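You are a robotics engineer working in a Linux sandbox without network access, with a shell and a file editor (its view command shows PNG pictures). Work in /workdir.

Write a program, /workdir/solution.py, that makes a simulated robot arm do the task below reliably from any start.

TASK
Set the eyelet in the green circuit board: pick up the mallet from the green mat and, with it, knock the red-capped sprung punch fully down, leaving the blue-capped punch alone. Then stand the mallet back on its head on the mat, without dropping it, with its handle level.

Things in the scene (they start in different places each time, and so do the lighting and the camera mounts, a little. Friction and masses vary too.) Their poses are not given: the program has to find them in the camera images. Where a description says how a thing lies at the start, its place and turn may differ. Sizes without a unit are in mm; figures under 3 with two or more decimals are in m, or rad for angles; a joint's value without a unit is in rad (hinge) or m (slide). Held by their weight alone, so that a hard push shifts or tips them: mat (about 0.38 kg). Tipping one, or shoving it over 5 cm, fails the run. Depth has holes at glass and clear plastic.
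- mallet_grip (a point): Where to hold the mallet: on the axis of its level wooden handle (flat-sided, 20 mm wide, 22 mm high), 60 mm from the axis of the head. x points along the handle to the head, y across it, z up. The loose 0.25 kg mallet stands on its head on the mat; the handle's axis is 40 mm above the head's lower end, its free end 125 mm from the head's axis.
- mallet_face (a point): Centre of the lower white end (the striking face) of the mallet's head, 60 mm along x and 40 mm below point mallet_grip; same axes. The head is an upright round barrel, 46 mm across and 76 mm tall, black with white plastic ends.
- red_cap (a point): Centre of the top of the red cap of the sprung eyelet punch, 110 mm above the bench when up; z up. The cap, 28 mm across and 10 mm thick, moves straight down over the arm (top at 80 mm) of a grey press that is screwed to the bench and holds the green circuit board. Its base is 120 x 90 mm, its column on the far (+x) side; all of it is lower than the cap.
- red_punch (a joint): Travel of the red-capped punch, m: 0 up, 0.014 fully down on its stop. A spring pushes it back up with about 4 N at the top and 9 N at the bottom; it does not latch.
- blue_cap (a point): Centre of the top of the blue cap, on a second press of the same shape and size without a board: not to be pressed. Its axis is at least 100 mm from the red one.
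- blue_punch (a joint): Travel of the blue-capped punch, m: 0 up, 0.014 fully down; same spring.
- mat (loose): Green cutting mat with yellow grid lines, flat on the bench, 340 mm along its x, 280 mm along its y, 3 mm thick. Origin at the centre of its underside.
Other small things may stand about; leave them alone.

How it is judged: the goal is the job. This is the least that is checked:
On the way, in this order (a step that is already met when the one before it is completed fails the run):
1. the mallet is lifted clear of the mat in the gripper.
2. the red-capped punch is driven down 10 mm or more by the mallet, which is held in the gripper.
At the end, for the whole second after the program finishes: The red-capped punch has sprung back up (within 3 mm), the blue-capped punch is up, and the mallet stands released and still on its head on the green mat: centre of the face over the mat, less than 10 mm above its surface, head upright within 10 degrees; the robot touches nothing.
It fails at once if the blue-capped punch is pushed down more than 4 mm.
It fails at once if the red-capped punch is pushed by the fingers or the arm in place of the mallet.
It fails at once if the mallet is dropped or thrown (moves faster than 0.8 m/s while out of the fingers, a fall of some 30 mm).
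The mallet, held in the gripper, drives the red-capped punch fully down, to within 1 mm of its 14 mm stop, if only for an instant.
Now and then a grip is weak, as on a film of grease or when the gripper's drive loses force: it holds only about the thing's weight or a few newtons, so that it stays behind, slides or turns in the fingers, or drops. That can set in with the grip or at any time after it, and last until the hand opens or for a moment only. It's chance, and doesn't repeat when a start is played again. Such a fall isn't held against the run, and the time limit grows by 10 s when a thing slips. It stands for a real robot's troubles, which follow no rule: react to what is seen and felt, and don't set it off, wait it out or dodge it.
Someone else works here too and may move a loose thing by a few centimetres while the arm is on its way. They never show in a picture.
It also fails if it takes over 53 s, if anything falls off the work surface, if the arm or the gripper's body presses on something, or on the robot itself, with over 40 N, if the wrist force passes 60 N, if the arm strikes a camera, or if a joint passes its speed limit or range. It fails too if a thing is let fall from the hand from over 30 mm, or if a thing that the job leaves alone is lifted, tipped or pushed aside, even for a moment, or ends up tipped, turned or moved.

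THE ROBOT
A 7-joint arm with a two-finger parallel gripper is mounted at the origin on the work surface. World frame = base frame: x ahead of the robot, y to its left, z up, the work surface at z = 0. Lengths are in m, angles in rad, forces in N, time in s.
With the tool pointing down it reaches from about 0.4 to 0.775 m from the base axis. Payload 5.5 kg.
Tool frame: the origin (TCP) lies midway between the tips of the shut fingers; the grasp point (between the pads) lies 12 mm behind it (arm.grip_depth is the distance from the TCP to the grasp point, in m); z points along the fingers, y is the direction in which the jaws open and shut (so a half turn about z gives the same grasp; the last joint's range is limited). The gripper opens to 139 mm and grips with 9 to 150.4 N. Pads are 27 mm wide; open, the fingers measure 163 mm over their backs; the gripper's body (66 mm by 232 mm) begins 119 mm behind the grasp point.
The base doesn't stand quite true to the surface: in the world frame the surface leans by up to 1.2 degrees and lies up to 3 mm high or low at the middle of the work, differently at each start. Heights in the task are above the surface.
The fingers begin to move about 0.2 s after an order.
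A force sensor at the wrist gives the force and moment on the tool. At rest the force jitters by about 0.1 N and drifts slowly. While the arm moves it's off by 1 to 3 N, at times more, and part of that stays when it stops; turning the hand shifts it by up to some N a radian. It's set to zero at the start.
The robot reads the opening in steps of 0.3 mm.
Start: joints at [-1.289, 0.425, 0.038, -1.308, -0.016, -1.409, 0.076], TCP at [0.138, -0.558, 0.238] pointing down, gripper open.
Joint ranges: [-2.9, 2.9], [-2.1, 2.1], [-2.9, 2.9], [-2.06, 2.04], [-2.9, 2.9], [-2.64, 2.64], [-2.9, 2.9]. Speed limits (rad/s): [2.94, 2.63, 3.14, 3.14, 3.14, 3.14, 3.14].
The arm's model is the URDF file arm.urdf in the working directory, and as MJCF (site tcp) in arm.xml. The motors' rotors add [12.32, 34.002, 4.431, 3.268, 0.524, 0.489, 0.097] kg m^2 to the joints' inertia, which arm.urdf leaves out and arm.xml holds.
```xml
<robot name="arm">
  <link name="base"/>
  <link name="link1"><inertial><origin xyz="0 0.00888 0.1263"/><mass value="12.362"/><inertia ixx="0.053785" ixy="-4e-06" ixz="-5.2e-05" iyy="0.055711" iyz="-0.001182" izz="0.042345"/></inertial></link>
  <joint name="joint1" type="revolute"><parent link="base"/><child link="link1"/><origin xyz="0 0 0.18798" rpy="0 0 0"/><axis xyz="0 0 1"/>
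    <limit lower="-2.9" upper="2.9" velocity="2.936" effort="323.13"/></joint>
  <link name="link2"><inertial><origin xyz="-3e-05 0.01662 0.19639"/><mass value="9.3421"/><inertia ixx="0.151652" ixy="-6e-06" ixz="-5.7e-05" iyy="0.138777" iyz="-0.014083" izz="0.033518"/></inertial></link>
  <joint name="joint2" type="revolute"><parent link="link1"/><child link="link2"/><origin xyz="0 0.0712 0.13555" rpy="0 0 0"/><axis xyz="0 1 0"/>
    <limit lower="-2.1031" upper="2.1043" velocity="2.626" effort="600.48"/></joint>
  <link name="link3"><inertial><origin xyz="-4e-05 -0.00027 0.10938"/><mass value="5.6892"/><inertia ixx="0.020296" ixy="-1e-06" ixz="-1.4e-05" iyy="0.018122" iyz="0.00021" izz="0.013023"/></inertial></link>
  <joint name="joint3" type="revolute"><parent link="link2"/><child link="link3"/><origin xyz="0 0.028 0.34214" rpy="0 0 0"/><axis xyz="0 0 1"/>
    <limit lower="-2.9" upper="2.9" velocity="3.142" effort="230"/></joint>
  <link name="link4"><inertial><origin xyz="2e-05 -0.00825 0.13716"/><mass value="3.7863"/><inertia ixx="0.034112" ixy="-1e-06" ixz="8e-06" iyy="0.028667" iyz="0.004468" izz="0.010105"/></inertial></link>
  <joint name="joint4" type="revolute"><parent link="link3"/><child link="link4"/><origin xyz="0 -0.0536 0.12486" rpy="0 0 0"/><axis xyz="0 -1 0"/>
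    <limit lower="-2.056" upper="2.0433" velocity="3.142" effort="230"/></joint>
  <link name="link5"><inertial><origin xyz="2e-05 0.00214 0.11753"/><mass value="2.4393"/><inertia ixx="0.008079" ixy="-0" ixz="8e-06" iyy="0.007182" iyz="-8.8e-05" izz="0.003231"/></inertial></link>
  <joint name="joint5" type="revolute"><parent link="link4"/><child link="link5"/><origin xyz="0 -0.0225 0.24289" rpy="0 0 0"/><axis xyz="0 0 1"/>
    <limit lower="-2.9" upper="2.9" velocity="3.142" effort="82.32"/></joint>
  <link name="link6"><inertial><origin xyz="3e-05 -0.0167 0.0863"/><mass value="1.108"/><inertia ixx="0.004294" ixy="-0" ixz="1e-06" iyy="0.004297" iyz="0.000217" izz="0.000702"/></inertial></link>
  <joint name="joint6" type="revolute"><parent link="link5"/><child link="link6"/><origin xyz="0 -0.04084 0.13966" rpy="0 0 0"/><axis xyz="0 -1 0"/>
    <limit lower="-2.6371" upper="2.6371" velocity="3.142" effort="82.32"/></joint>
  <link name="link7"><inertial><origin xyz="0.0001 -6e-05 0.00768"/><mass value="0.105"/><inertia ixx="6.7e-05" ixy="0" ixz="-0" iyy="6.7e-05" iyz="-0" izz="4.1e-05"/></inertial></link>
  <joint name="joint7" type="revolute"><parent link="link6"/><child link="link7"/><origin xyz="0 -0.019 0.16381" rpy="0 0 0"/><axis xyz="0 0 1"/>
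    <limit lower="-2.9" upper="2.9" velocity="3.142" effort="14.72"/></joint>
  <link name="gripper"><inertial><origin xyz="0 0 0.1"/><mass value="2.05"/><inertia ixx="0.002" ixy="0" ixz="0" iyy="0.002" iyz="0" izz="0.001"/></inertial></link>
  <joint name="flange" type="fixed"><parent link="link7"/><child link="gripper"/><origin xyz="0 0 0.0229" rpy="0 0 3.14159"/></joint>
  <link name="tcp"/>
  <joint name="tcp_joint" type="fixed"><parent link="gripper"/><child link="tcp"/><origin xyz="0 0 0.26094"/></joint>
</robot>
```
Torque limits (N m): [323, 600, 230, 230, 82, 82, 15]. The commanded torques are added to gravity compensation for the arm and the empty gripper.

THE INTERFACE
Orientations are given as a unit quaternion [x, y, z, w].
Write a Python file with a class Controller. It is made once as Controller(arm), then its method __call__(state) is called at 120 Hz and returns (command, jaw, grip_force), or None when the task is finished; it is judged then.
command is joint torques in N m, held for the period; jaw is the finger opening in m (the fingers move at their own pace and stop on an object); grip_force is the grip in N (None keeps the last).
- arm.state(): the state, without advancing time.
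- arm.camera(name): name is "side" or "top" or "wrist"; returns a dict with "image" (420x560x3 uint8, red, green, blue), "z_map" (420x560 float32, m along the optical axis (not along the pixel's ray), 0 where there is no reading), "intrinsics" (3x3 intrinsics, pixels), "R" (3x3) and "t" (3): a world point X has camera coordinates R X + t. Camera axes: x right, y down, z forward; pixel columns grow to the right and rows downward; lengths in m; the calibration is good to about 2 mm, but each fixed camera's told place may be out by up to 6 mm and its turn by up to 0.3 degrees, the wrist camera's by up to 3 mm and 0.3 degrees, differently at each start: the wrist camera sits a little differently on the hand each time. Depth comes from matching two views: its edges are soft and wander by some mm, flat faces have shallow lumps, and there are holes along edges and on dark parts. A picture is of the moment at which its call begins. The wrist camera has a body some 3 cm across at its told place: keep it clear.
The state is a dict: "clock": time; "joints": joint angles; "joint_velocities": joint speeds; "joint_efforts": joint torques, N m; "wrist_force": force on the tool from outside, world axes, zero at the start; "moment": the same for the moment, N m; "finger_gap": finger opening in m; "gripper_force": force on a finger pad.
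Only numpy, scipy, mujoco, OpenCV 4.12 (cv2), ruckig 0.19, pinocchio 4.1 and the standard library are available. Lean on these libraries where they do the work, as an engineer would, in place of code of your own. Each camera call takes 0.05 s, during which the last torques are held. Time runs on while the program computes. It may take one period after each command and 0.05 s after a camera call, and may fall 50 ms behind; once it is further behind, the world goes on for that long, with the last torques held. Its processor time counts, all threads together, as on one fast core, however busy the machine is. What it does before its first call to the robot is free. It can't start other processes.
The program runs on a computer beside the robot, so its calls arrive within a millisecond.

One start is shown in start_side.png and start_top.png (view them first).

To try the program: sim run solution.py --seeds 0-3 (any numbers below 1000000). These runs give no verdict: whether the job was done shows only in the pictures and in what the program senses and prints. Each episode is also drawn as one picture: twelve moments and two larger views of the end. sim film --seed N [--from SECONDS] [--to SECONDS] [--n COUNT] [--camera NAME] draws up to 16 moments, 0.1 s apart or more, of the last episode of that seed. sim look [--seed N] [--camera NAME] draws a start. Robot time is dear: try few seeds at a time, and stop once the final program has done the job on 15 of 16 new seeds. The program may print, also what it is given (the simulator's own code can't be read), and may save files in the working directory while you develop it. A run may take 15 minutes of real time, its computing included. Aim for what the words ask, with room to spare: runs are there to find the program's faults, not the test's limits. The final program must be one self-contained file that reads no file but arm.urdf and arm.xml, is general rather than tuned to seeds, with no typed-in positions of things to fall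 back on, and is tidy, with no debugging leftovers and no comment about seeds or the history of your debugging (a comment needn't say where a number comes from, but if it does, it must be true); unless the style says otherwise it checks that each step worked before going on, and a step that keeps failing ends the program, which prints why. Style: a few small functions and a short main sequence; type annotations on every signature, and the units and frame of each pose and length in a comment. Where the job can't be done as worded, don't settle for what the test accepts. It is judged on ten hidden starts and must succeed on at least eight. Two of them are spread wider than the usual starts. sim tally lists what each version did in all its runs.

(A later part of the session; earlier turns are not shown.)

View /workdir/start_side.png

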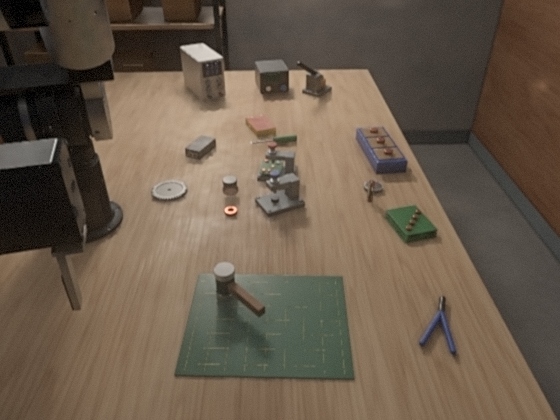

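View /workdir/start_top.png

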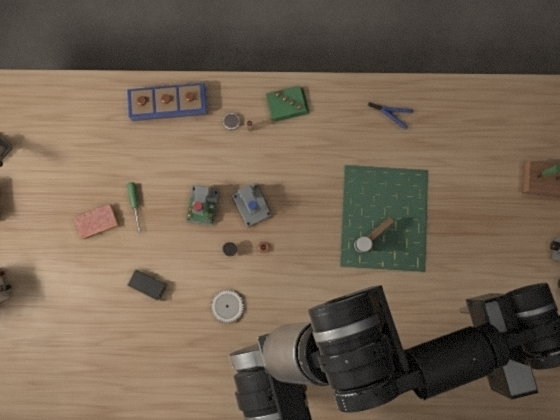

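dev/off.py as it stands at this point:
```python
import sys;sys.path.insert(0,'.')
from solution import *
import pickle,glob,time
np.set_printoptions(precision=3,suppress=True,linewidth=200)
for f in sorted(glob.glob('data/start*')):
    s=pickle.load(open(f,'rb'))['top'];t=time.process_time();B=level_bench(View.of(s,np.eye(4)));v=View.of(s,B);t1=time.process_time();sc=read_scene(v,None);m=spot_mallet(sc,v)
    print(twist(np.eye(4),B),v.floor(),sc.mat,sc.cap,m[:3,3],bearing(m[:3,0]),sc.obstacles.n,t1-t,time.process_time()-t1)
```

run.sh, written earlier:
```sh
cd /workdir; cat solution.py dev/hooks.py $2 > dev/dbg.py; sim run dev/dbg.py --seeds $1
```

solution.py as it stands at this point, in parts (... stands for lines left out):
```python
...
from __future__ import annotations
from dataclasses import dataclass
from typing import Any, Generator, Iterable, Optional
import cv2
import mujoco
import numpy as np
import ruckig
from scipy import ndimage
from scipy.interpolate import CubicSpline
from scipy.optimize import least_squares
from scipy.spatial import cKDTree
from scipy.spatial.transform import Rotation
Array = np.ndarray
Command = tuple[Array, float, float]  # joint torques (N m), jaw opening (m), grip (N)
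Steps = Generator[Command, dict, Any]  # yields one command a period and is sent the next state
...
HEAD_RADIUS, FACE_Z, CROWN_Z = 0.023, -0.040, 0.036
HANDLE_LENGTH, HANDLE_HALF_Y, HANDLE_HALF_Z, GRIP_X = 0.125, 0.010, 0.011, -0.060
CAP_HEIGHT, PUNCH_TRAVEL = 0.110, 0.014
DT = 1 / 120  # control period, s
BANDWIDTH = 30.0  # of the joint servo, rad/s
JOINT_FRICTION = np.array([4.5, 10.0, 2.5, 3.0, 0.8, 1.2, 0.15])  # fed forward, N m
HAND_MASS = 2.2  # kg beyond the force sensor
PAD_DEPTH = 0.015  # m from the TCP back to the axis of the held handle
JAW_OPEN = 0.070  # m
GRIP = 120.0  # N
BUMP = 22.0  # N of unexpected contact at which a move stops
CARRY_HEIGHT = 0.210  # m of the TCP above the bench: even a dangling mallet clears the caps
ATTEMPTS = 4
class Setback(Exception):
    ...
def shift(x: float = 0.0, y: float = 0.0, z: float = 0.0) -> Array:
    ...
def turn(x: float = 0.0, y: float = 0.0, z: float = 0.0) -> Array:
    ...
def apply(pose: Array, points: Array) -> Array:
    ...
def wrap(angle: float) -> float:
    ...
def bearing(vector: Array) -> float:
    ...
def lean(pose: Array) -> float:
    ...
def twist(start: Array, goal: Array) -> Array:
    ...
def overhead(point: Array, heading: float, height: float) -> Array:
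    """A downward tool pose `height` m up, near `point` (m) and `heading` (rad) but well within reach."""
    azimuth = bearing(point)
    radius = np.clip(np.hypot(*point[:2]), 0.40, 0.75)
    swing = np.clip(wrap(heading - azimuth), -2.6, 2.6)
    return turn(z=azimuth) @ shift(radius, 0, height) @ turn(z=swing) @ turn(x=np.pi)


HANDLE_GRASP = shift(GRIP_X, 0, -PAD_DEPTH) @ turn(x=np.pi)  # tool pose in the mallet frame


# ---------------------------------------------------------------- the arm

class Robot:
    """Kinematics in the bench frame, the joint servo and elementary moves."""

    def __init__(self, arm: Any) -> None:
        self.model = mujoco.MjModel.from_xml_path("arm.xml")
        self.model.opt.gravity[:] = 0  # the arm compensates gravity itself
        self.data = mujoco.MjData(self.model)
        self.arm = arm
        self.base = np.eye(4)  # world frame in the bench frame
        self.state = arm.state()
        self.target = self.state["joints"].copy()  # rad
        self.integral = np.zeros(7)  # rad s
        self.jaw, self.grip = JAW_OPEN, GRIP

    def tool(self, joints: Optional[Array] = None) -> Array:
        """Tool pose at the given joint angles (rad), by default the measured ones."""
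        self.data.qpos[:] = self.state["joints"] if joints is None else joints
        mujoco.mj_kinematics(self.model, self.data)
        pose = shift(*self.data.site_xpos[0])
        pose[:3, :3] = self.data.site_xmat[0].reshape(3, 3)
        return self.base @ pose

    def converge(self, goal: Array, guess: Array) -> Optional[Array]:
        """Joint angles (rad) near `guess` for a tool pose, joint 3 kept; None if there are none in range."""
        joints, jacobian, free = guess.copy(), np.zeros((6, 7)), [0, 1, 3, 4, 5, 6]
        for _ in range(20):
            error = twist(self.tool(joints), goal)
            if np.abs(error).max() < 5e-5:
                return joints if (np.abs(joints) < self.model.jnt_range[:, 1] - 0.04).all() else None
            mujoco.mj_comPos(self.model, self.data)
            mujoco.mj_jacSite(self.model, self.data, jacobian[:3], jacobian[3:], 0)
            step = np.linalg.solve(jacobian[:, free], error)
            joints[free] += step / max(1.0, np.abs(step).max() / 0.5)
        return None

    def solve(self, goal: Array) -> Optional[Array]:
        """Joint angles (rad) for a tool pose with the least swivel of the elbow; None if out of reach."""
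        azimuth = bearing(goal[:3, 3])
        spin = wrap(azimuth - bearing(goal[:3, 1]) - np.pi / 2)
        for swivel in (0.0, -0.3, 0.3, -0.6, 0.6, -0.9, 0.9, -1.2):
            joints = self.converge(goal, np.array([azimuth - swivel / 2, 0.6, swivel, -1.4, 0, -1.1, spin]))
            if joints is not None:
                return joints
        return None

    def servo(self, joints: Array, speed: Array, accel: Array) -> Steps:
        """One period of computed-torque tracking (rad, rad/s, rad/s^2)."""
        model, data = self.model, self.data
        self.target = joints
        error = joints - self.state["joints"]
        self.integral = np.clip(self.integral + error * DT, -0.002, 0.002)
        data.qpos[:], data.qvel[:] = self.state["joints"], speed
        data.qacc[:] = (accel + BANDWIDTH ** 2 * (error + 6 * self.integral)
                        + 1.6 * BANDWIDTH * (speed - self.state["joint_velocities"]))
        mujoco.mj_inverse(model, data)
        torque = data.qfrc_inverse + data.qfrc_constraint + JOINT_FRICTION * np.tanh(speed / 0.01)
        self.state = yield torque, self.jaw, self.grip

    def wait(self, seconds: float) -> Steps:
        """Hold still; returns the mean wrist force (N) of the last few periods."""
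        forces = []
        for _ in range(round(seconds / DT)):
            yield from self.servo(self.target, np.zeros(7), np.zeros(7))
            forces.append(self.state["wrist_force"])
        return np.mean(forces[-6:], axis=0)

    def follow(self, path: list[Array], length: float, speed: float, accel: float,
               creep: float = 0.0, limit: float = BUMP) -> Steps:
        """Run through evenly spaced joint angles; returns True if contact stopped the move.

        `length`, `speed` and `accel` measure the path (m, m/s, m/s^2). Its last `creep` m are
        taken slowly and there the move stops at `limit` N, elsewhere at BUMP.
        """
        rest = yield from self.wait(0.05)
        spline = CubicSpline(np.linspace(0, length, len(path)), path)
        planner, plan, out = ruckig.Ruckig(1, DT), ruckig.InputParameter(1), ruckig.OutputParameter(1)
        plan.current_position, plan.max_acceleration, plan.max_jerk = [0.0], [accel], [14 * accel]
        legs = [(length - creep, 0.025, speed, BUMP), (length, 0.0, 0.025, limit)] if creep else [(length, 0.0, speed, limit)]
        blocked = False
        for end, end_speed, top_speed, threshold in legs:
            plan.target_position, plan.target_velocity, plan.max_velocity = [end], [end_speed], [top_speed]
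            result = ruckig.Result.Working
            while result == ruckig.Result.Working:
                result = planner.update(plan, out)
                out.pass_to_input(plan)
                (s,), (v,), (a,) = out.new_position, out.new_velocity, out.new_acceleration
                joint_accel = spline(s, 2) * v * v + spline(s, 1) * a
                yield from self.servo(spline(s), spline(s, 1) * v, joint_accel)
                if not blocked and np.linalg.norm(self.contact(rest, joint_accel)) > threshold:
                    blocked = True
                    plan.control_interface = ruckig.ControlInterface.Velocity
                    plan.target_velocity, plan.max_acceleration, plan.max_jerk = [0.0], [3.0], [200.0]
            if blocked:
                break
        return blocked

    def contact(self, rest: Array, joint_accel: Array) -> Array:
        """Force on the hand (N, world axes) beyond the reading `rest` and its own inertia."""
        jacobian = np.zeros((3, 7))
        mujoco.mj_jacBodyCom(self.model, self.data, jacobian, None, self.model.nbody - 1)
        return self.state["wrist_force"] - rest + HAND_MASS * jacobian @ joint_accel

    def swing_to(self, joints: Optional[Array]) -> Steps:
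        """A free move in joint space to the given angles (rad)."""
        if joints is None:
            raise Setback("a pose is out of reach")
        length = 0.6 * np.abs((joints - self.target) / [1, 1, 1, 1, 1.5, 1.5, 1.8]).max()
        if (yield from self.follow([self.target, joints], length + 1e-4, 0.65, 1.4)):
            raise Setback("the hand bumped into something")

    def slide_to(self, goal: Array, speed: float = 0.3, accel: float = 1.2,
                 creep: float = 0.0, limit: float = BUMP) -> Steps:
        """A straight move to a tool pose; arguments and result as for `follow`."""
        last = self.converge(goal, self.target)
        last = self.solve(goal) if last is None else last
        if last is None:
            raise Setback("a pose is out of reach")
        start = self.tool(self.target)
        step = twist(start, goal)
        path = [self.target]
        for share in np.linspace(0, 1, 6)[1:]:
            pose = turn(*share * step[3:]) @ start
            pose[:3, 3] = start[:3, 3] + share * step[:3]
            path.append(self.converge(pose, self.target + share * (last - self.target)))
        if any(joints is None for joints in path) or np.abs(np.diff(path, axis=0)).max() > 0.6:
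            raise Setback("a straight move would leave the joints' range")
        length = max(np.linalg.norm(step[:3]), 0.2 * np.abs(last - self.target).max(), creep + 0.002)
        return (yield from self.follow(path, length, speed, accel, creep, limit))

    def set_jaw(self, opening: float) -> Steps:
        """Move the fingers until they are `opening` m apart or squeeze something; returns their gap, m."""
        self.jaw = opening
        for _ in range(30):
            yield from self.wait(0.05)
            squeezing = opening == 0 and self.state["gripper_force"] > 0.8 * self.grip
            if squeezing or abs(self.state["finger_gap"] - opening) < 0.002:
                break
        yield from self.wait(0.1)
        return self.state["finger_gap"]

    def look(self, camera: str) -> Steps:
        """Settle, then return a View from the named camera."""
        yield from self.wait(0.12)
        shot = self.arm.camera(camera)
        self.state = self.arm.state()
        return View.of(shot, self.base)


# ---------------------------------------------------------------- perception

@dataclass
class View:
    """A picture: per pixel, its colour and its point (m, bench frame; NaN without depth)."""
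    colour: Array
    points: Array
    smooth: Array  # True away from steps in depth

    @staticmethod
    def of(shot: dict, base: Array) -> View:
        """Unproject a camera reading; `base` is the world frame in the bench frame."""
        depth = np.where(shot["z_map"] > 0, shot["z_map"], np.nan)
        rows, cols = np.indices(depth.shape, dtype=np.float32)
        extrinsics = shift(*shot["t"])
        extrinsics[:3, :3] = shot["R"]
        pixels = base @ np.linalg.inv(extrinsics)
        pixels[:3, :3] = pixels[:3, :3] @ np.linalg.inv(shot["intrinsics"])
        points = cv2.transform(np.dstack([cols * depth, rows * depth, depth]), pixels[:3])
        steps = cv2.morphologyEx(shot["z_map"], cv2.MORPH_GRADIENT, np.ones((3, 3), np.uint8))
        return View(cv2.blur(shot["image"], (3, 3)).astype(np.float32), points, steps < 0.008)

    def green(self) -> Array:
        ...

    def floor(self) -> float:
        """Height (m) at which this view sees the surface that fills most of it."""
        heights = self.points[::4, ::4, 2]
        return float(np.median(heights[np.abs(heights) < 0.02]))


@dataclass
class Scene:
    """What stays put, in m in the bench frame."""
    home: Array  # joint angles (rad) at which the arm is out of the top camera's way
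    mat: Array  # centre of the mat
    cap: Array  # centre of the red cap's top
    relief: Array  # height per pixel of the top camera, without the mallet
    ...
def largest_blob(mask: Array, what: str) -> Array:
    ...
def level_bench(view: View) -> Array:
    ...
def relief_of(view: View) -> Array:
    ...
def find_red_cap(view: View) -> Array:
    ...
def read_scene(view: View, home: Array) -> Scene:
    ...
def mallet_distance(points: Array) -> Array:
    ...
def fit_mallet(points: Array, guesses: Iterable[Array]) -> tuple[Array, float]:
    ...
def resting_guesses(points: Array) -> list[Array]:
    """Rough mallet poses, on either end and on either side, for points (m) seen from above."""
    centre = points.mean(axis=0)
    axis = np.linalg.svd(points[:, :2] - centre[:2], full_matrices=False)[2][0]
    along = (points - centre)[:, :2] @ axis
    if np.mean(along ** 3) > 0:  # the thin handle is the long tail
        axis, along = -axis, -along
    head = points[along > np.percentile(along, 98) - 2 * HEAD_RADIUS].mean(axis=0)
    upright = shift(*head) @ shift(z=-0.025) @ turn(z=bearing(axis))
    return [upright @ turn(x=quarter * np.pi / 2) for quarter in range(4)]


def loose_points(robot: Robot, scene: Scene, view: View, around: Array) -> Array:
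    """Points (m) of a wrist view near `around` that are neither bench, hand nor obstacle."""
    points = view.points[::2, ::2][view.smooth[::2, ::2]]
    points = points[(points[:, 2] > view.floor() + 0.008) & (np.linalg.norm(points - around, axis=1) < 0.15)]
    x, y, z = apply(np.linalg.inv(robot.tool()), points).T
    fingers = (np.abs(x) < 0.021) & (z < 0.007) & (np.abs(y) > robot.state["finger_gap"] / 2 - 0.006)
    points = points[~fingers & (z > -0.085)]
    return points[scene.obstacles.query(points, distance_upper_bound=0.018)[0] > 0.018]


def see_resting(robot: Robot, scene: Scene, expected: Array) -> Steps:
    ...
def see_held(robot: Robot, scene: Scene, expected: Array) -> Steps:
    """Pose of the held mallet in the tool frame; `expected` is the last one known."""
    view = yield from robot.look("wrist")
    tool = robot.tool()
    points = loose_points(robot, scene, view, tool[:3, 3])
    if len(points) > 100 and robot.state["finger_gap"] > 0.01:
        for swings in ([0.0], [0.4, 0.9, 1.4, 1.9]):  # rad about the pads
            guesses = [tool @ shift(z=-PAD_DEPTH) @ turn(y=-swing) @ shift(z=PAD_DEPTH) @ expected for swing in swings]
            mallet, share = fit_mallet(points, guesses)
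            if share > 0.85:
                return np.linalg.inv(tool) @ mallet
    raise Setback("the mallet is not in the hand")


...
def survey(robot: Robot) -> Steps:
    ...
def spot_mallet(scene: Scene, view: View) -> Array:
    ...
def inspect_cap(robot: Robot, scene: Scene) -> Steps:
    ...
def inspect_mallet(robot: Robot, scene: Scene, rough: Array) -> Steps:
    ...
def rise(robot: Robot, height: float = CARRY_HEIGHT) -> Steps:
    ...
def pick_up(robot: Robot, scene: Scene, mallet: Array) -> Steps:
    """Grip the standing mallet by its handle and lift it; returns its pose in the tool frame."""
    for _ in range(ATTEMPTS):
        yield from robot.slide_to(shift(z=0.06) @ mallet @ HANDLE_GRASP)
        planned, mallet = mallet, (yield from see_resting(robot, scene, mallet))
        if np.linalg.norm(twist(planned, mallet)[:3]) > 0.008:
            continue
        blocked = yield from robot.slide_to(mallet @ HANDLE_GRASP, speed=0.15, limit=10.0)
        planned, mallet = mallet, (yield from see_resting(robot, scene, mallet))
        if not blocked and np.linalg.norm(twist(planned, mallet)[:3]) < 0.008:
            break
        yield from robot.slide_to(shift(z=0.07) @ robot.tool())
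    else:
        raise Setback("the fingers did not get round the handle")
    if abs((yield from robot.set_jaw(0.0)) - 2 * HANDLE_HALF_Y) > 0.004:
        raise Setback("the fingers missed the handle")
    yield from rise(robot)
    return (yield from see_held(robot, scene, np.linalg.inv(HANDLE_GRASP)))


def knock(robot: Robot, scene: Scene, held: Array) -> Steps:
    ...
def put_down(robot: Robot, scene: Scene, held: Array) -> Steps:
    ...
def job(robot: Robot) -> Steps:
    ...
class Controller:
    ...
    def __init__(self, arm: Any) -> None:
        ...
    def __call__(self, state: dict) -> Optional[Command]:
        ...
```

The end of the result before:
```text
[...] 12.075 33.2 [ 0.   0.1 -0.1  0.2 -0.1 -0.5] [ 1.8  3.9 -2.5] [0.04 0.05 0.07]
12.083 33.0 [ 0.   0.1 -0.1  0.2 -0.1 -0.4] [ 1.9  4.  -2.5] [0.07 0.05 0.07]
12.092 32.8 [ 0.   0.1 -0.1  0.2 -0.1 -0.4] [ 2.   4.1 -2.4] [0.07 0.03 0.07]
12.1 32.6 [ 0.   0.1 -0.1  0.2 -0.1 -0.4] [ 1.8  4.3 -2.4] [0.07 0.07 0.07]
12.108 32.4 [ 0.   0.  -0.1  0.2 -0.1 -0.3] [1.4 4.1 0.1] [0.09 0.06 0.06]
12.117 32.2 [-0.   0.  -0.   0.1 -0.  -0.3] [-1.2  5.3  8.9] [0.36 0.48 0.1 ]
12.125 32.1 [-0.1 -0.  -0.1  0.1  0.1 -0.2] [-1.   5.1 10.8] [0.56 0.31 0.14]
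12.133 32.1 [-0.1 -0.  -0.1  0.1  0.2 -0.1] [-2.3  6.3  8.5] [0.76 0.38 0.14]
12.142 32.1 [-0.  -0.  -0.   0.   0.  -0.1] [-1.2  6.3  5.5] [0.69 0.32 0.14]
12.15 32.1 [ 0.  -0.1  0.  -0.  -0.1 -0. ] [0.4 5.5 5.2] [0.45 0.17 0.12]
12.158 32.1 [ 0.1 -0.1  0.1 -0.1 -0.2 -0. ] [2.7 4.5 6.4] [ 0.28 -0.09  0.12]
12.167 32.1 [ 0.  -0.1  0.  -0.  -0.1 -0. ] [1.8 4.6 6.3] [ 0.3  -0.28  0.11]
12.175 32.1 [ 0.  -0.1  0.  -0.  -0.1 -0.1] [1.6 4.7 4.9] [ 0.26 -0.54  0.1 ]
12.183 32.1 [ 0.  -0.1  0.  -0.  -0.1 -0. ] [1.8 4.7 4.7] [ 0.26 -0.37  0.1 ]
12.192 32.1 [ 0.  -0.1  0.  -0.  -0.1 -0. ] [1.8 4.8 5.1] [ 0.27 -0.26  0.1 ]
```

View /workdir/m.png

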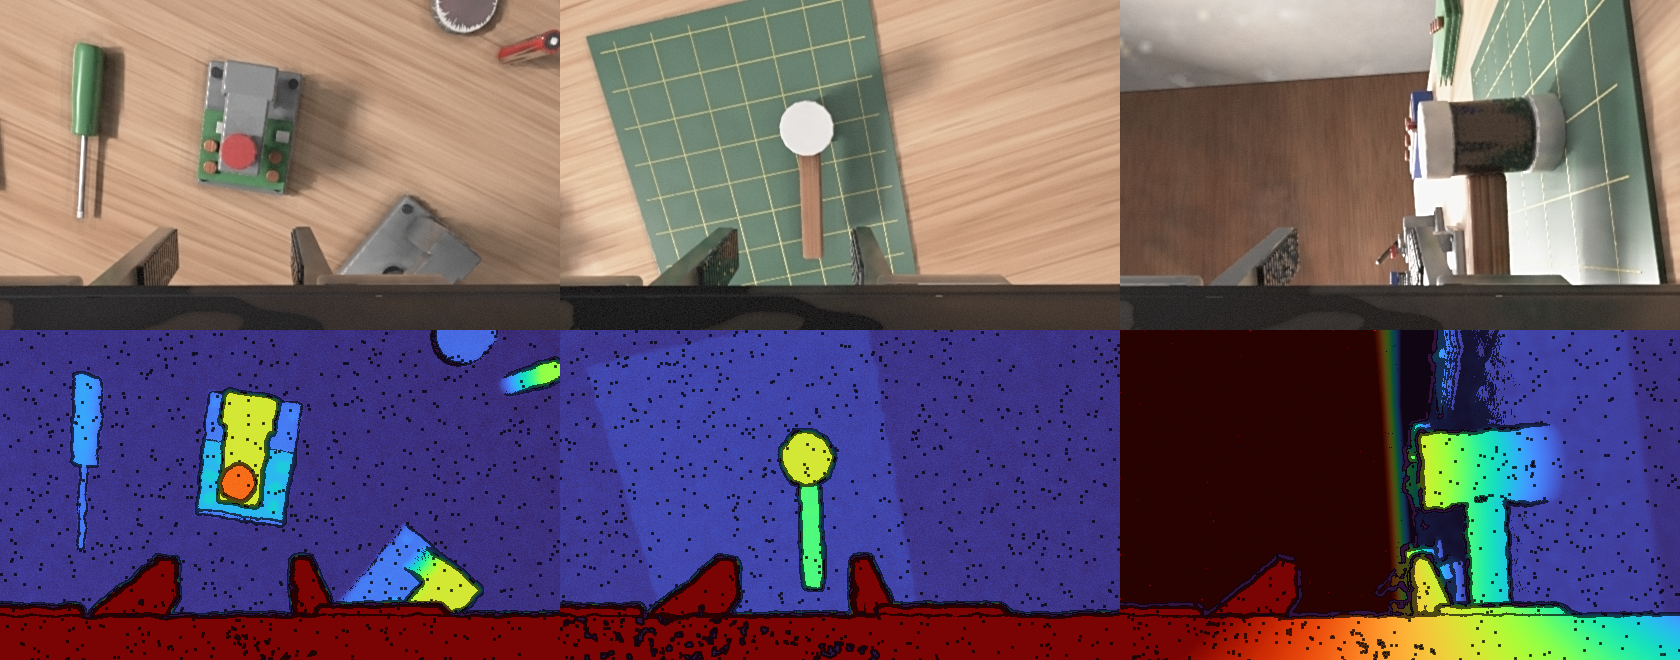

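```bash
cd /workdir; python - <<'E'
s=open('solution.py').read()
s=s.replace('''    smooth: Array  # True away from steps in depth
''','')
s=s.replace('''        depth = np.where(shot["z_map"] > 0, shot["z_map"], np.nan)
''','''        depth = sharpen(shot["z_map"])
''')
s=s.replace('''        steps = cv2.morphologyEx(shot["z_map"], cv2.MORPH_GRADIENT, np.ones((3, 3), np.uint8))
''','').replace(', points, steps < 0.008)',', points)')
s=s.replace('''@dataclass
class View:''','''def sharpen(depth: Array) -> Array:
    """A depth map (m) with each soft edge pixel moved to the nearer level, and NaN in the holes."""
    depth = cv2.medianBlur(depth, 3)
    window = np.ones((5, 5), np.uint8)
    near, far = cv2.erode(np.where(depth > 0, depth, np.inf), window), cv2.dilate(depth, window)
    snapped = np.where(depth - near < far - depth, near, far)
    return np.where(depth > 0, np.where(far - near > 0.012, snapped, depth), np.nan)


@dataclass
class View:''')
s=s.replace("view.points[::2, ::2][view.smooth[::2, ::2]]","view.points[::2, ::2].reshape(-1, 3)")
a=s.index("    centre = points.mean(axis=0)\n    axis");b=s.index("def loose_points")
s=s[:a]+'''    top = np.percentile(points[:, 2], 90)
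    head = np.median(points[points[:, 2] > top - 0.008], axis=0)
    handle = points[np.linalg.norm((points - head)[:, :2], axis=1) > 0.045]
    heading = bearing(head - np.median(handle if len(handle) else points, axis=0))
    return [shift(*head[:2], top - below) @ turn(z=heading) @ turn(x=quarter * np.pi / 2)
            for quarter, below in enumerate((CROWN_Z, HEAD_RADIUS, -FACE_Z, HEAD_RADIUS))]


'''+s[b:]
s=s.replace("    for _ in range(ATTEMPTS):\n        yield from robot.slide_to(shift(z=0.06)","    for _ in range(ATTEMPTS):\n        if lean(mallet) > 0.1:\n            raise Setback('the mallet is not standing')\n        yield from robot.slide_to(shift(z=0.06)")
open('solution.py','w').write(s)
E
cat > dev/replay.py <<'E'
import sys;sys.path.insert(0,'.')
from solution import *
import pickle,time
np.set_printoptions(precision=1,suppress=True,linewidth=200)
for f in sys.argv[1:]:
  L,S=pickle.load(open(f,'rb'))
  class A:
    def state(s):return S[0][1]
  r=Robot(A());r.base=level_bench(View.of(S[0][0],np.eye(4)));v=View.of(S[1][0],r.base);sc=read_scene(v,None);m=spot_mallet(sc,v);print('top',m[:3,3]*1e3,np.degrees(bearing(m[:3,0])),sc.cap*1e3,find_red_cap(View.of(S[2][0],r.base))*1e3)
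  for i,(c,st,B) in enumerate(S):
    if i<3 or c['intrinsics'][0,0]>450:continue
    r.state=st;v=View.of(c,r.base);T=r.tool();p=loose_points(r,sc,v,T[:3,3]+[0,0,-.03 if st['finger_gap']<.03 else .04-T[2,3]]+.03*T[:3,0]);o=[]
    if len(p)<50:continue
    t=time.process_time()
    F=[fit_mallet(p,[g]) for g in resting_guesses(p)];m,sh=fit_mallet(p,resting_guesses(p));h=np.linalg.inv(T)@m
    print(i,len(p),[round(float(x[1]),2) for x in F],m[:3,3]*1e3,round(np.degrees(bearing(m[:3,0])),1),round(np.degrees(lean(m)),1),h[:3,3]*1e3,round(np.degrees(bearing(h[:3,0])),1),round(v.floor()*1e3,1),round((time.process_time()-t)*500))
E
python dev/off.py; python dev/replay.py data/run_*
```

```text
[ 0.     0.     0.011 -0.003  0.019  0.   ] -8.130025526043028e-05 [ 0.444 -0.239  0.003] [0.653 0.265 0.102] [ 0.429 -0.232  0.047] 1.8710070848464966 8484 0.06216594300000011 0.12845172299999996
[ 0.    -0.    -0.005 -0.005 -0.018  0.   ] -8.159768913174048e-05 [ 0.593 -0.202  0.003] [0.475 0.033 0.115] [ 0.698 -0.111  0.043] -0.008957697078585625 8932 0.04476497999999962 0.10419241900000031
[-0.    -0.    -0.004 -0.014  0.008  0.   ] -9.709785808809102e-05 [ 0.612 -0.225  0.003] [0.585 0.26  0.106] [ 0.593 -0.254  0.041] -0.11694997549057007 9511 0.0308457419999999 0.10934926199999984
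[ 0.    -0.    -0.007 -0.013 -0.001  0.   ] -0.00010312828817404807 [ 0.592 -0.254  0.003] [0.618 0.28  0.105] [ 0.625 -0.311  0.042] -0.2213509231805801 9065 0.03973044399999992 0.0945262389999999
[ 0.    -0.    -0.003 -0.017 -0.     0.   ] -0.00023137965763453394 [ 0.542 -0.26   0.003] [0.488 0.311 0.11 ] [ 0.542 -0.268  0.041] 0.7901558876037599 9256 0.026869356000000177 0.09575780499999986
[ 0.     0.    -0.009  0.004 -0.014  0.   ] -9.044609760167077e-05 [ 0.561 -0.311  0.003] [0.545 0.073 0.107] [ 0.506 -0.209  0.042] -0.1312975436449051 8933 0.0403525840000003 0.09798205999999965
top [ 629.3 -314.8   43.6] -13.551298511433107 [617.6 279.  108.1] [610.1 278.2 107. ]
3 1183 [0.97, 0.83, 0.96, 0.83] [ 616.6 -315.7   41.1] -15.8 0.1 [ 66.8   1.2 139.3] -1.4 -1.2 66
4 2896 [0.57, 0.55, 0.56, 0.53] [ 620.1 -360.6   37.9] -42.0 4.5 [ 83.   77.4 -42.3] -8.1 0.1 173
top [ 695.6 -108.4   49.2] 1.374585922470527 [473.5  32.7 123.4] [478.1  24.4 113.1]
3 1239 [0.97, 0.82, 0.97, 0.82] [ 700.7 -121.2   47. ] -0.2 0.1 [ 83.1  16.1 133.3] 4.1 4.7 76
4 1883 [0.97, 0.82, 0.97, 0.82] [ 702.8 -122.3   47.2] -1.0 0.1 [60.8 -2.9 44.9] -3.7 5.4 88
5 2586 [1.0, 0.83, 1.0, 0.83] [ 702.7 -121.5   47.3] -0.8 0.6 [ 58.7   1.1 -14.9] 2.2 6.9 84
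6 2229 [1.0, 0.81, 1.0, 0.81] [ 703.  -117.2  225.4] -0.3 0.3 [ 59.2  -2.9 -15.2] 1.6 4.5 103
7 2224 [0.99, 0.78, 0.99, 0.78] [477.4  26.7 228. ] 0.6 0.2 [ 59.2  -3.  -15.4] 0.9 3.8 75
8 2214 [1.0, 0.81, 1.0, 0.81] [478.9  27.  227.8] 3.3 0.2 [ 60.8  -3.4 -15.4] -1.9 3.8 100
9 2232 [1.0, 0.8, 1.0, 0.8] [ 593.8 -199.7  223.2] -13.8 0.3 [ 60.1  -3.6 -15.3] -0.5 5.7 65
10 2269 [1.0, 0.7, 1.0, 0.7] [ 594.  -199.9   47.8] -9.9 0.4 [ 59.6  -3.4 -15.6] -2.0 7.3 112
11 1530 [0.98, 0.84, 0.98, 0.84] [ 593.2 -199.8   47.5] -11.1 0.3 [59.  -3.6 82.6] -0.8 6.7 75
```

```bash
cd /workdir; python - <<'E'
s=open('solution.py').read()
s=s.replace('''                return np.linalg.inv(tool) @ mallet
''','''                held = np.linalg.inv(tool) @ mallet  # the flat pads leave it free only to pitch
                return shift(*held[:3, 3]) @ turn(y=-np.arctan2(held[2, 0], held[0, 0])) @ turn(x=np.pi)
''')
open('solution.py','w').write(s)
E
rm data/run_*; sh dev/run.sh 2-11 | grep -v drawn | cut -c1-170
```

```text
seed 2: ran (16.72 s)
  peaks (forces smoothed over 0.04 s; joint_speed as a share of its limit): {'wrist_N': 13.64, 'joint_speed': 0.37}
  printed:
    4.28 #3 fit n=1146 share=0.99 92ms at [ 579.926 -256.202   32.881] hd=-8 lean=0.2 | tool [ 77.5   3.7 147.2] pitch=0.2 gap=69.9
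    5.17 #4 fit n=1876 share=0.98 57ms at [ 580.944 -256.203   33.296] hd=-7 lean=0.1 | tool [61.1 -0.1 44.7] pitch=-0.1 gap=69.9
    5.98 #5 fit n=2701 share=0.99 76ms at [ 581.761 -255.269   33.484] hd=-6 lean=0.2 | tool [ 60.6  -1.  -15.1] pitch=0.1 gap=69.9
    7.72 #6 fit n=2250 share=1.00 12ms at [ 581.163 -256.359  224.977] hd=-10 lean=0.1 | tool [ 60.3   0.1 -15.1] pitch=0.1 gap=19.4
    9.28 #7 fit n=2277 share=1.00 12ms at [575.198 259.12  214.884] hd=24 lean=0.2 | tool [ 60.3   0.2 -15.1] pitch=0.1 gap=19.4
    10.58 #8 fit n=2263 share=1.00 16ms at [574.547 259.76  214.594] hd=24 lean=0.2 | tool [ 60.   -0.6 -15. ] pitch=0.1 gap=19.4
    knock True 0.014254470975794381 [-0.    -0.001  0.    -0.     0.    -0.   ]
    12.07 #9 fit n=2250 share=1.00 12ms at [ 612.453 -224.888  223.129] hd=-20 lean=0.1 | tool [ 60.3  -1.2 -15.1] pitch=0.2 gap=19.4
    touched False [ 0.    -0.    -0.008 -0.    -0.     0.   ]
    13.91 #10 fit n=2319 share=1.00 12ms at [ 612.381 -226.447   34.985] hd=-20 lean=0.1 | tool [ 61.   -0.3 -15. ] pitch=0.1 gap=19.4
    15.42 #11 fit n=1455 share=0.98 72ms at [ 611.87  -225.014   32.929] hd=-19 lean=0.2 | tool [60.2 -1.3 97. ] pitch=0.1 gap=69.9
    end [-0.     0.    -0.01   0.004  0.     0.027]
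    /workdir/data/run_71358056.pkl
seed 3: ran (17.32 s)
  peaks (forces smoothed over 0.04 s; joint_speed as a share of its limit): {'wrist_N': 17.05, 'joint_speed': 0.62}
  printed:
    4.73 #3 fit n=1220 share=0.99 91ms at [ 425.645 -230.851   43.424] hd=109 lean=0.3 | tool [ 92.2  -2.2 136.6] pitch=-0.1 gap=69.9
    5.60 #4 fit n=1816 share=0.99 96ms at [ 426.053 -230.116   43.275] hd=109 lean=0.1 | tool [60.5  0.7 45.2] pitch=-0.0 gap=69.9
    6.42 #5 fit n=2632 share=0.99 44ms at [ 425.47  -229.319   43.139] hd=110 lean=0.2 | tool [ 61.1  -0.4 -14.8] pitch=-0.0 gap=69.9
    8.12 #6 fit n=2216 share=1.00 24ms at [ 424.037 -230.195  224.72 ] hd=109 lean=0.2 | tool [ 60.5  -1.8 -14.7] pitch=0.2 gap=19.7
    10.14 #7 fit n=2207 share=1.00 8ms at [651.795 271.607 226.931] hd=22 lean=0.1 | tool [ 60.5  -1.3 -14.7] pitch=0.2 gap=19.7
    11.47 #8 fit n=2217 share=1.00 12ms at [651.377 270.774 226.687] hd=23 lean=0.1 | tool [ 59.9  -0.9 -14.7] pitch=0.2 gap=19.7
    knock True 0.014838804824554228 [-0.001  0.     0.     0.     0.    -0.   ]
    13.04 #9 fit n=2220 share=1.00 8ms at [ 444.768 -239.212  223.054] hd=-29 lean=0.1 | tool [ 60.5  -0.4 -14.7] pitch=0.2 gap=19.7
    touched True [-0. -0. -0.  0.  0.  0.]
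    14.54 #10 fit n=2264 share=0.99 8ms at [ 444.87  -238.22    43.207] hd=-28 lean=0.3 | tool [ 60.6  -0.7 -15. ] pitch=-0.1 gap=19.4
    16.02 #11 fit n=1483 share=0.98 88ms at [ 445.282 -237.205   43.351] hd=-27 lean=0.2 | tool [60.7 -1.6 86.6] pitch=0.2 gap=69.9
    end [0.001 0.001 0.    0.002 0.003 0.016]
    /workdir/data/run_439335122.pkl
seed 4: ran (15.37 s)
  peaks (forces smoothed over 0.04 s; joint_speed as a share of its limit): {'wrist_N': 12.04, 'joint_speed': 0.37}
  printed:
    3.75 #3 fit n=1267 share=0.99 66ms at [ 508.815 -208.775   43.549] hd=-10 lean=0.3 | tool [ 95.9  -0.5 136.5] pitch=0.1 gap=69.9
    4.62 #4 fit n=1750 share=0.99 76ms at [ 509.449 -208.61    43.257] hd=-9 lean=0.2 | tool [60.5 -0.1 45.4] pitch=-0.1 gap=69.9
    5.43 #5 fit n=2535 share=0.99 120ms at [ 509.999 -208.952   42.923] hd=-9 lean=0.1 | tool [ 60.5   0.3 -14.6] pitch=0.1 gap=69.9
    7.13 #6 fit n=2184 share=1.00 21ms at [ 509.997 -208.994  224.384] hd=-11 lean=0.3 | tool [ 60.7   0.3 -14.5] pitch=0.2 gap=19.4
    8.39 #7 fit n=2198 share=1.00 12ms at [548.872  76.778 225.459] hd=9 lean=0.2 | tool [ 60.4  -1.2 -14.4] pitch=0.2 gap=19.4
    9.72 #8 fit n=2191 share=1.00 16ms at [548.762  75.729 225.341] hd=7 lean=0.1 | tool [ 60.4  -0.1 -14.5] pitch=0.1 gap=19.4
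    knock True 0.015150276755866832 [-0.     0.001 -0.    -0.     0.001 -0.   ]
    11.07 #9 fit n=2161 share=1.00 20ms at [ 562.107 -310.258  222.974] hd=-29 lean=0.1 | tool [ 60.5  -1.4 -14.4] pitch=0.2 gap=19.4
    touched True [ 0.  0. -0. -0.  0.  0.]
    12.58 #10 fit n=2241 share=1.00 22ms at [ 561.01  -312.095   43.043] hd=-28 lean=0.3 | tool [ 60.5  -0.6 -14.7] pitch=-0.1 gap=19.4
    14.07 #11 fit n=1436 share=0.97 80ms at [ 560.901 -313.049   43.477] hd=-30 lean=0.6 | tool [61.   0.1 86.4] pitch=-0.0 gap=69.9
    end [-0.    -0.002  0.     0.008 -0.005 -0.022]
    /workdir/data/run_445410034.pkl
seed 5: ran (17.38 s)
  peaks (forces smoothed over 0.04 s; joint_speed as a share of its limit): {'wrist_N': 14.26, 'joint_speed': 0.43}
  printed:
    4.71 #3 fit n=1193 share=0.97 92ms at [ 539.792 -272.683   39.691] hd=49 lean=0.4 | tool [ 85.5   2.7 140.3] pitch=-0.0 gap=69.9
    5.58 #4 fit n=1758 share=0.98 73ms at [ 541.456 -273.079   39.529] hd=48 lean=0.0 | tool [60.8  1.  45.3] pitch=-0.0 gap=69.9
    6.40 #5 fit n=2508 share=0.99 89ms at [ 541.06  -272.37    39.469] hd=49 lean=0.2 | tool [ 60.3  -0.8 -14.8] pitch=-0.2 gap=69.9
    8.11 #6 fit n=2171 share=1.00 16ms at [ 541.651 -272.878  224.718] hd=46 lean=0.2 | tool [ 60.3   0.2 -14.8] pitch=0.1 gap=19.4
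    9.92 #7 fit n=2209 share=1.00 12ms at [490.73  315.051 221.558] hd=32 lean=0.2 | tool [ 61.   -0.3 -14.8] pitch=0.1 gap=19.4
    11.24 #8 fit n=2178 share=1.00 12ms at [490.494 315.063 221.321] hd=31 lean=0.2 | tool [ 60.9  -0.  -14.7] pitch=0.1 gap=19.4
    knock True 0.01484896922567902 [-0.  0.  0. -0. -0. -0.]
    12.94 #9 fit n=2175 share=1.00 20ms at [ 539.743 -260.254  223.063] hd=-27 lean=0.1 | tool [ 59.6  -0.  -14.9] pitch=0.0 gap=19.4
    touched True [-0.     0.    -0.004  0.     0.     0.   ]
    14.59 #10 fit n=2231 share=1.00 16ms at [ 541.532 -261.749   39.518] hd=-27 lean=0.3 | tool [ 60.6   0.5 -15.2] pitch=-0.2 gap=19.4
    16.08 #11 fit n=1409 share=0.98 88ms at [ 541.81  -261.084   39.636] hd=-25 lean=0.1 | tool [60.8 -0.2 90.3] pitch=-0.1 gap=69.9
    end [ 0.001 -0.    -0.003 -0.001 -0.001  0.012]
    /workdir/data/run_931261001.pkl
seed 6: ran (17.59 s)
  peaks (forces smoothed over 0.04 s; joint_speed as a share of its limit): {'wrist_N': 17.04, 'joint_speed': 0.62}
  printed:
    4.94 #3 fit n=1207 share=0.99 83ms at [ 464.615 -171.231   44.668] hd=-154 lean=0.2 | tool [ 82.5   2.2 135.3] pitch=0.2 gap=69.9
    5.79 #4 fit n=1835 share=0.98 56ms at [ 462.471 -170.932   44.91 ] hd=-155 lean=0.1 | tool [62.1  1.4 44.9] pitch=-0.1 gap=69.9
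    6.61 #5 fit n=2653 share=0.99 36ms at [ 463.376 -171.13    45.071] hd=-155 lean=0.1 | tool [ 59.5  -0.6 -15.1] pitch=-0.1 gap=69.9
    8.30 #6 fit n=2233 share=0.99 12ms at [ 462.139 -171.63   224.98 ] hd=-153 lean=0.1 | tool [ 60.5  -0.5 -15. ] pitch=0.1 gap=19.4
    10.31 #7 fit n=2227 share=1.00 16ms at [475.585 359.468 228.997] hd=37 lean=0.1 | tool [ 59.1  -0.2 -15. ] pitch=0.1 gap=19.4
    11.62 #8 fit n=2241 share=0.99 20ms at [475.792 360.024 228.728] hd=35 lean=0.1 | tool [ 59.8  -0.3 -14.9] pitch=0.1 gap=19.4
    knock True 0.014430908801750214 [ 0.001 -0.     0.    -0.    -0.     0.   ]
    13.38 #9 fit n=2220 share=1.00 8ms at [ 520.476 -255.028  223.123] hd=-26 lean=0.2 | tool [ 59.8  -0.5 -14.9] pitch=0.0 gap=19.4
    touched True [ 0.    -0.     0.001 -0.    -0.    -0.   ]
    14.82 #10 fit n=2285 share=1.00 12ms at [ 520.796 -255.693   44.746] hd=-25 lean=0.2 | tool [ 60.1  -0.5 -15.3] pitch=-0.2 gap=19.4
    16.29 #11 fit n=1515 share=0.99 80ms at [ 520.884 -255.782   44.454] hd=-25 lean=0.4 | tool [60.5 -0.7 85.5] pitch=0.2 gap=69.9
    end [ 0.    -0.     0.001  0.007  0.001  0.019]
    /workdir/data/run_814488830.pkl
seed 7: ran (16.25 s)
  peaks (forces smoothed over 0.04 s; joint_speed as a share of its limit): {'wrist_N': 13.96, 'joint_speed': 0.37}
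  printed:
    4.01 #3 fit n=1170 share=0.98 44ms at [ 475.13  -344.962   36.819] hd=-53 lean=0.4 | tool [ 89.    4.2 143.2] pitch=0.4 gap=69.9
    4.89 #4 fit n=1855 share=0.99 63ms at [ 476.555 -345.553   36.876] hd=-53 lean=0.4 | tool [61.5 -0.6 45.1] pitch=0.0 gap=69.9
    5.71 #5 fit n=2619 share=0.99 68ms at [ 477.022 -347.06    36.8  ] hd=-53 lean=0.4 | tool [ 61.4   0.5 -14.8] pitch=-0.0 gap=69.9
    7.42 #6 fit n=2213 share=1.00 20ms at [ 477.659 -344.883  224.701] hd=-54 lean=0.2 | tool [ 60.4  -1.1 -14.8] pitch=0.1 gap=19.4
    8.93 #7 fit n=2225 share=1.00 16ms at [552.81  116.832 219.078] hd=12 lean=0.1 | tool [ 60.7  -1.2 -14.8] pitch=0.1 gap=19.4
    10.25 #8 fit n=2217 share=1.00 12ms at [551.899 116.379 218.874] hd=11 lean=0.2 | tool [ 59.9  -0.8 -14.8] pitch=0.2 gap=19.4
    knock True 0.0146924451245284 [-0.001  0.     0.     0.    -0.002 -0.   ]
    11.68 #9 fit n=2195 share=1.00 16ms at [ 583.321 -314.364  223.011] hd=-27 lean=0.5 | tool [ 59.9  -2.4 -14.8] pitch=0.2 gap=19.4
    touched True [-0.     0.    -0.007 -0.     0.    -0.   ]
    13.44 #10 fit n=2245 share=0.99 12ms at [ 582.503 -316.189   36.527] hd=-27 lean=0.5 | tool [ 59.9  -2.  -15. ] pitch=-0.1 gap=19.4
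    14.95 #11 fit n=1447 share=0.98 84ms at [ 581.137 -318.043   36.453] hd=-31 lean=0.4 | tool [59.8  0.3 93.4] pitch=0.4 gap=69.9
    end [-0.001 -0.002 -0.007  0.005  0.005 -0.039]
    /workdir/data/run_938010162.pkl
seed 8: ran (16.66 s)
  peaks (forces smoothed over 0.04 s; joint_speed as a share of its limit): {'wrist_N': 15.88, 'joint_speed': 0.56}
  printed:
    4.37 #3 fit n=1258 share=0.99 72ms at [ 494.219 -323.231   43.474] hd=-105 lean=0.0 | tool [ 93.   -1.9 136.5] pitch=0.0 gap=69.9
    5.23 #4 fit n=1847 share=0.98 44ms at [ 493.631 -323.913   43.92 ] hd=-106 lean=0.3 | tool [60.9  0.5 44.6] pitch=-0.1 gap=69.9
    6.05 #5 fit n=2652 share=0.99 76ms at [ 493.678 -324.528   44.091] hd=-106 lean=0.2 | tool [ 60.6  -0.1 -15.1] pitch=-0.1 gap=69.9
    7.75 #6 fit n=2244 share=1.00 20ms at [ 495.155 -325.126  224.999] hd=-105 lean=0.1 | tool [ 60.7  -1.8 -15. ] pitch=0.1 gap=19.4
    9.39 #7 fit n=2240 share=1.00 16ms at [600.401 325.086 225.62 ] hd=30 lean=0.4 | tool [ 61.   -1.6 -15. ] pitch=0.1 gap=19.4
    10.70 #8 fit n=2243 share=1.00 12ms at [599.995 324.769 225.317] hd=29 lean=0.4 | tool [ 60.7  -1.4 -15. ] pitch=0.2 gap=19.4
    knock True 0.014423999708386592 [-0.     0.     0.     0.    -0.001  0.   ]
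    12.42 #9 fit n=2248 share=1.00 12ms at [ 435.835 -283.614  223.068] hd=-32 lean=0.1 | tool [ 59.9  -2.1 -15.1] pitch=0.1 gap=19.4
    touched True [ 0.     0.     0.001 -0.    -0.     0.   ]
    13.88 #10 fit n=2285 share=0.99 12ms at [ 435.969 -285.456   44.139] hd=-33 lean=0.3 | tool [ 60.1  -1.4 -15.3] pitch=-0.0 gap=19.4
    15.36 #11 fit n=1521 share=0.97 67ms at [ 434.927 -285.817   43.84 ] hd=-34 lean=0.2 | tool [59.6 -0.6 86.1] pitch=-0.1 gap=69.9
    end [-0.001 -0.001  0.001 -0.003 -0.001 -0.01 ]
    /workdir/data/run_344088776.pkl
seed 9: ran (16.5 s)
  peaks (forces smoothed over 0.04 s; joint_speed as a share of its limit): {'wrist_N': 15.76, 'joint_speed': 0.62}
  printed:
    4.66 #3 fit n=1330 share=0.98 95ms at [427.89  -66.505  52.045] hd=131 lean=0.3 | tool [ 92.2 -10.6 128. ] pitch=-0.3 gap=69.9
    5.50 #4 fit n=1832 share=0.98 64ms at [427.799 -66.991  52.221] hd=131 lean=0.4 | tool [59.5 -0.4 44.9] pitch=-0.1 gap=69.9
    6.32 #5 fit n=2641 share=0.99 60ms at [428.684 -66.636  52.413] hd=130 lean=0.5 | tool [ 59.8   0.8 -15.1] pitch=-0.0 gap=69.9
    7.98 #6 fit n=2239 share=1.00 8ms at [427.86  -67.188 224.954] hd=131 lean=0.3 | tool [ 59.6  -0.1 -15. ] pitch=0.1 gap=19.4
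    10.02 #7 fit n=2242 share=1.00 8ms at [602.99  187.416 234.021] hd=17 lean=0.1 | tool [ 60.1  -0.  -15. ] pitch=0.2 gap=19.4
    11.32 #8 fit n=2211 share=0.99 8ms at [602.749 187.569 233.773] hd=18 lean=0.3 | tool [ 60.1  -0.2 -14.9] pitch=0.2 gap=19.4
    knock True 0.014459625924239161 [-0.    -0.     0.    -0.    -0.001  0.   ]
    12.62 #9 fit n=2197 share=1.00 17ms at [ 463.377 -148.775  223.064] hd=-19 lean=0.2 | tool [ 59.2  -0.2 -15. ] pitch=0.1 gap=19.4
    touched True [ 0.    -0.     0.009 -0.    -0.001  0.   ]
    13.75 #10 fit n=2282 share=1.00 16ms at [ 465.212 -150.242   52.359] hd=-19 lean=0.3 | tool [ 60.2   0.6 -15.3] pitch=-0.1 gap=19.4
    15.20 #11 fit n=1563 share=0.99 84ms at [ 465.566 -149.034   52.019] hd=-17 lean=0.2 | tool [60.4 -0.7 77.9] pitch=-0.2 gap=69.9
    end [ 0.001  0.     0.009 -0.001 -0.002  0.016]
    /workdir/data/run_774440573.pkl
seed 10: ran (16.77 s)
  peaks (forces smoothed over 0.04 s; joint_speed as a share of its limit): {'wrist_N': 15.94, 'joint_speed': 0.62}
  printed:
    4.33 #3 fit n=1186 share=0.98 92ms at [ 477.299 -310.047   40.582] hd=88 lean=0.2 | tool [ 81.5  -2.3 139.5] pitch=0.1 gap=69.9
    5.20 #4 fit n=1812 share=0.98 52ms at [ 476.855 -311.243   40.352] hd=88 lean=0.2 | tool [58.9 -0.4 45.3] pitch=0.1 gap=69.9
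    6.02 #5 fit n=2613 share=0.99 88ms at [ 477.094 -311.041   40.231] hd=88 lean=0.1 | tool [ 60.5   0.3 -14.7] pitch=-0.1 gap=69.9
    7.72 #6 fit n=2215 share=1.00 20ms at [ 473.143 -309.695  224.943] hd=87 lean=0.3 | tool [ 61.4  -3.7 -15. ] pitch=-0.2 gap=19.4
    9.61 #7 fit n=2242 share=1.00 21ms at [485.509  58.674 220.691] hd=6 lean=0.3 | tool [ 61.4  -2.8 -15. ] pitch=-0.1 gap=19.4
    10.93 #8 fit n=2227 share=1.00 12ms at [484.861  58.683 220.438] hd=6 lean=0.3 | tool [ 60.9  -2.8 -14.9] pitch=-0.1 gap=19.4
    knock True 0.014944509826092647 [-0.001  0.     0.    -0.    -0.    -0.   ]
    12.37 #9 fit n=2221 share=1.00 12ms at [ 489.954 -346.791  223.096] hd=-35 lean=0.3 | tool [ 61.1  -3.3 -14.9] pitch=-0.1 gap=19.4
    touched True [-0.    -0.    -0.003 -0.     0.    -0.   ]
    13.97 #10 fit n=2277 share=0.99 8ms at [ 489.19  -346.647   40.468] hd=-36 lean=0.2 | tool [ 60.6  -3.5 -15.2] pitch=-0.3 gap=19.4
    15.47 #11 fit n=1472 share=0.98 68ms at [ 488.898 -347.107   40.662] hd=-36 lean=0.4 | tool [60.9 -2.6 89.2] pitch=-0.4 gap=69.9
    end [-0.    -0.    -0.002 -0.002 -0.006 -0.005]
    /workdir/data/run_795614581.pkl
seed 11: ran (16.44 s)
  peaks (forces smoothed over 0.04 s; joint_speed as a share of its limit): {'wrist_N': 13.77, 'joint_speed': 0.62}
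  printed:
    4.11 #3 fit n=1153 share=0.98 48ms at [ 508.132 -323.775   37.11 ] hd=79 lean=0.1 | tool [ 84.2   9.1 142.9] pitch=-0.1 gap=69.9
    4.99 #4 fit n=1851 share=0.99 88ms at [ 507.607 -323.98    37.331] hd=79 lean=0.4 | tool [59.8 -0.5 44.9] pitch=-0.1 gap=69.9
    5.81 #5 fit n=2683 share=0.99 78ms at [ 506.944 -323.524   37.387] hd=79 lean=0.4 | tool [ 60.4  -0.9 -15. ] pitch=0.0 gap=69.9
    7.53 #6 fit n=2246 share=1.00 16ms at [ 507.353 -323.458  224.791] hd=78 lean=0.3 | tool [ 60.4  -0.3 -14.9] pitch=0.3 gap=19.4
    9.34 #7 fit n=2249 share=0.99 12ms at [505.753 -46.617 219.394] hd=-4 lean=0.2 | tool [ 60.5  -0.7 -14.9] pitch=0.2 gap=19.4
    10.66 #8 fit n=2240 share=1.00 8ms at [505.548 -46.866 219.247] hd=-5 lean=0.2 | tool [ 60.4  -0.4 -14.9] pitch=0.2 gap=19.4
    knock True 0.014738737683142392 [-0.  0. -0.  0. -0. -0.]
    11.92 #9 fit n=2235 share=1.00 12ms at [ 602.645 -324.455  223.056] hd=-30 lean=0.2 | tool [ 59.9   0.5 -14.9] pitch=0.2 gap=19.4
    touched True [-0.    -0.    -0.006 -0.     0.     0.   ]
    13.64 #10 fit n=2285 share=0.99 16ms at [ 603.626 -323.723   37.715] hd=-28 lean=0.3 | tool [ 59.7   0.2 -15.3] pitch=-0.1 gap=19.4
    15.14 #11 fit n=1484 share=0.97 56ms at [ 603.264 -324.443   37.524] hd=-28 lean=0.1 | tool [59.8  0.8 92.5] pitch=-0.1 gap=69.9
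    end [-0.    -0.001 -0.005 -0.002 -0.001  0.005]
    /workdir/data/run_964660244.pkl
10 run
```

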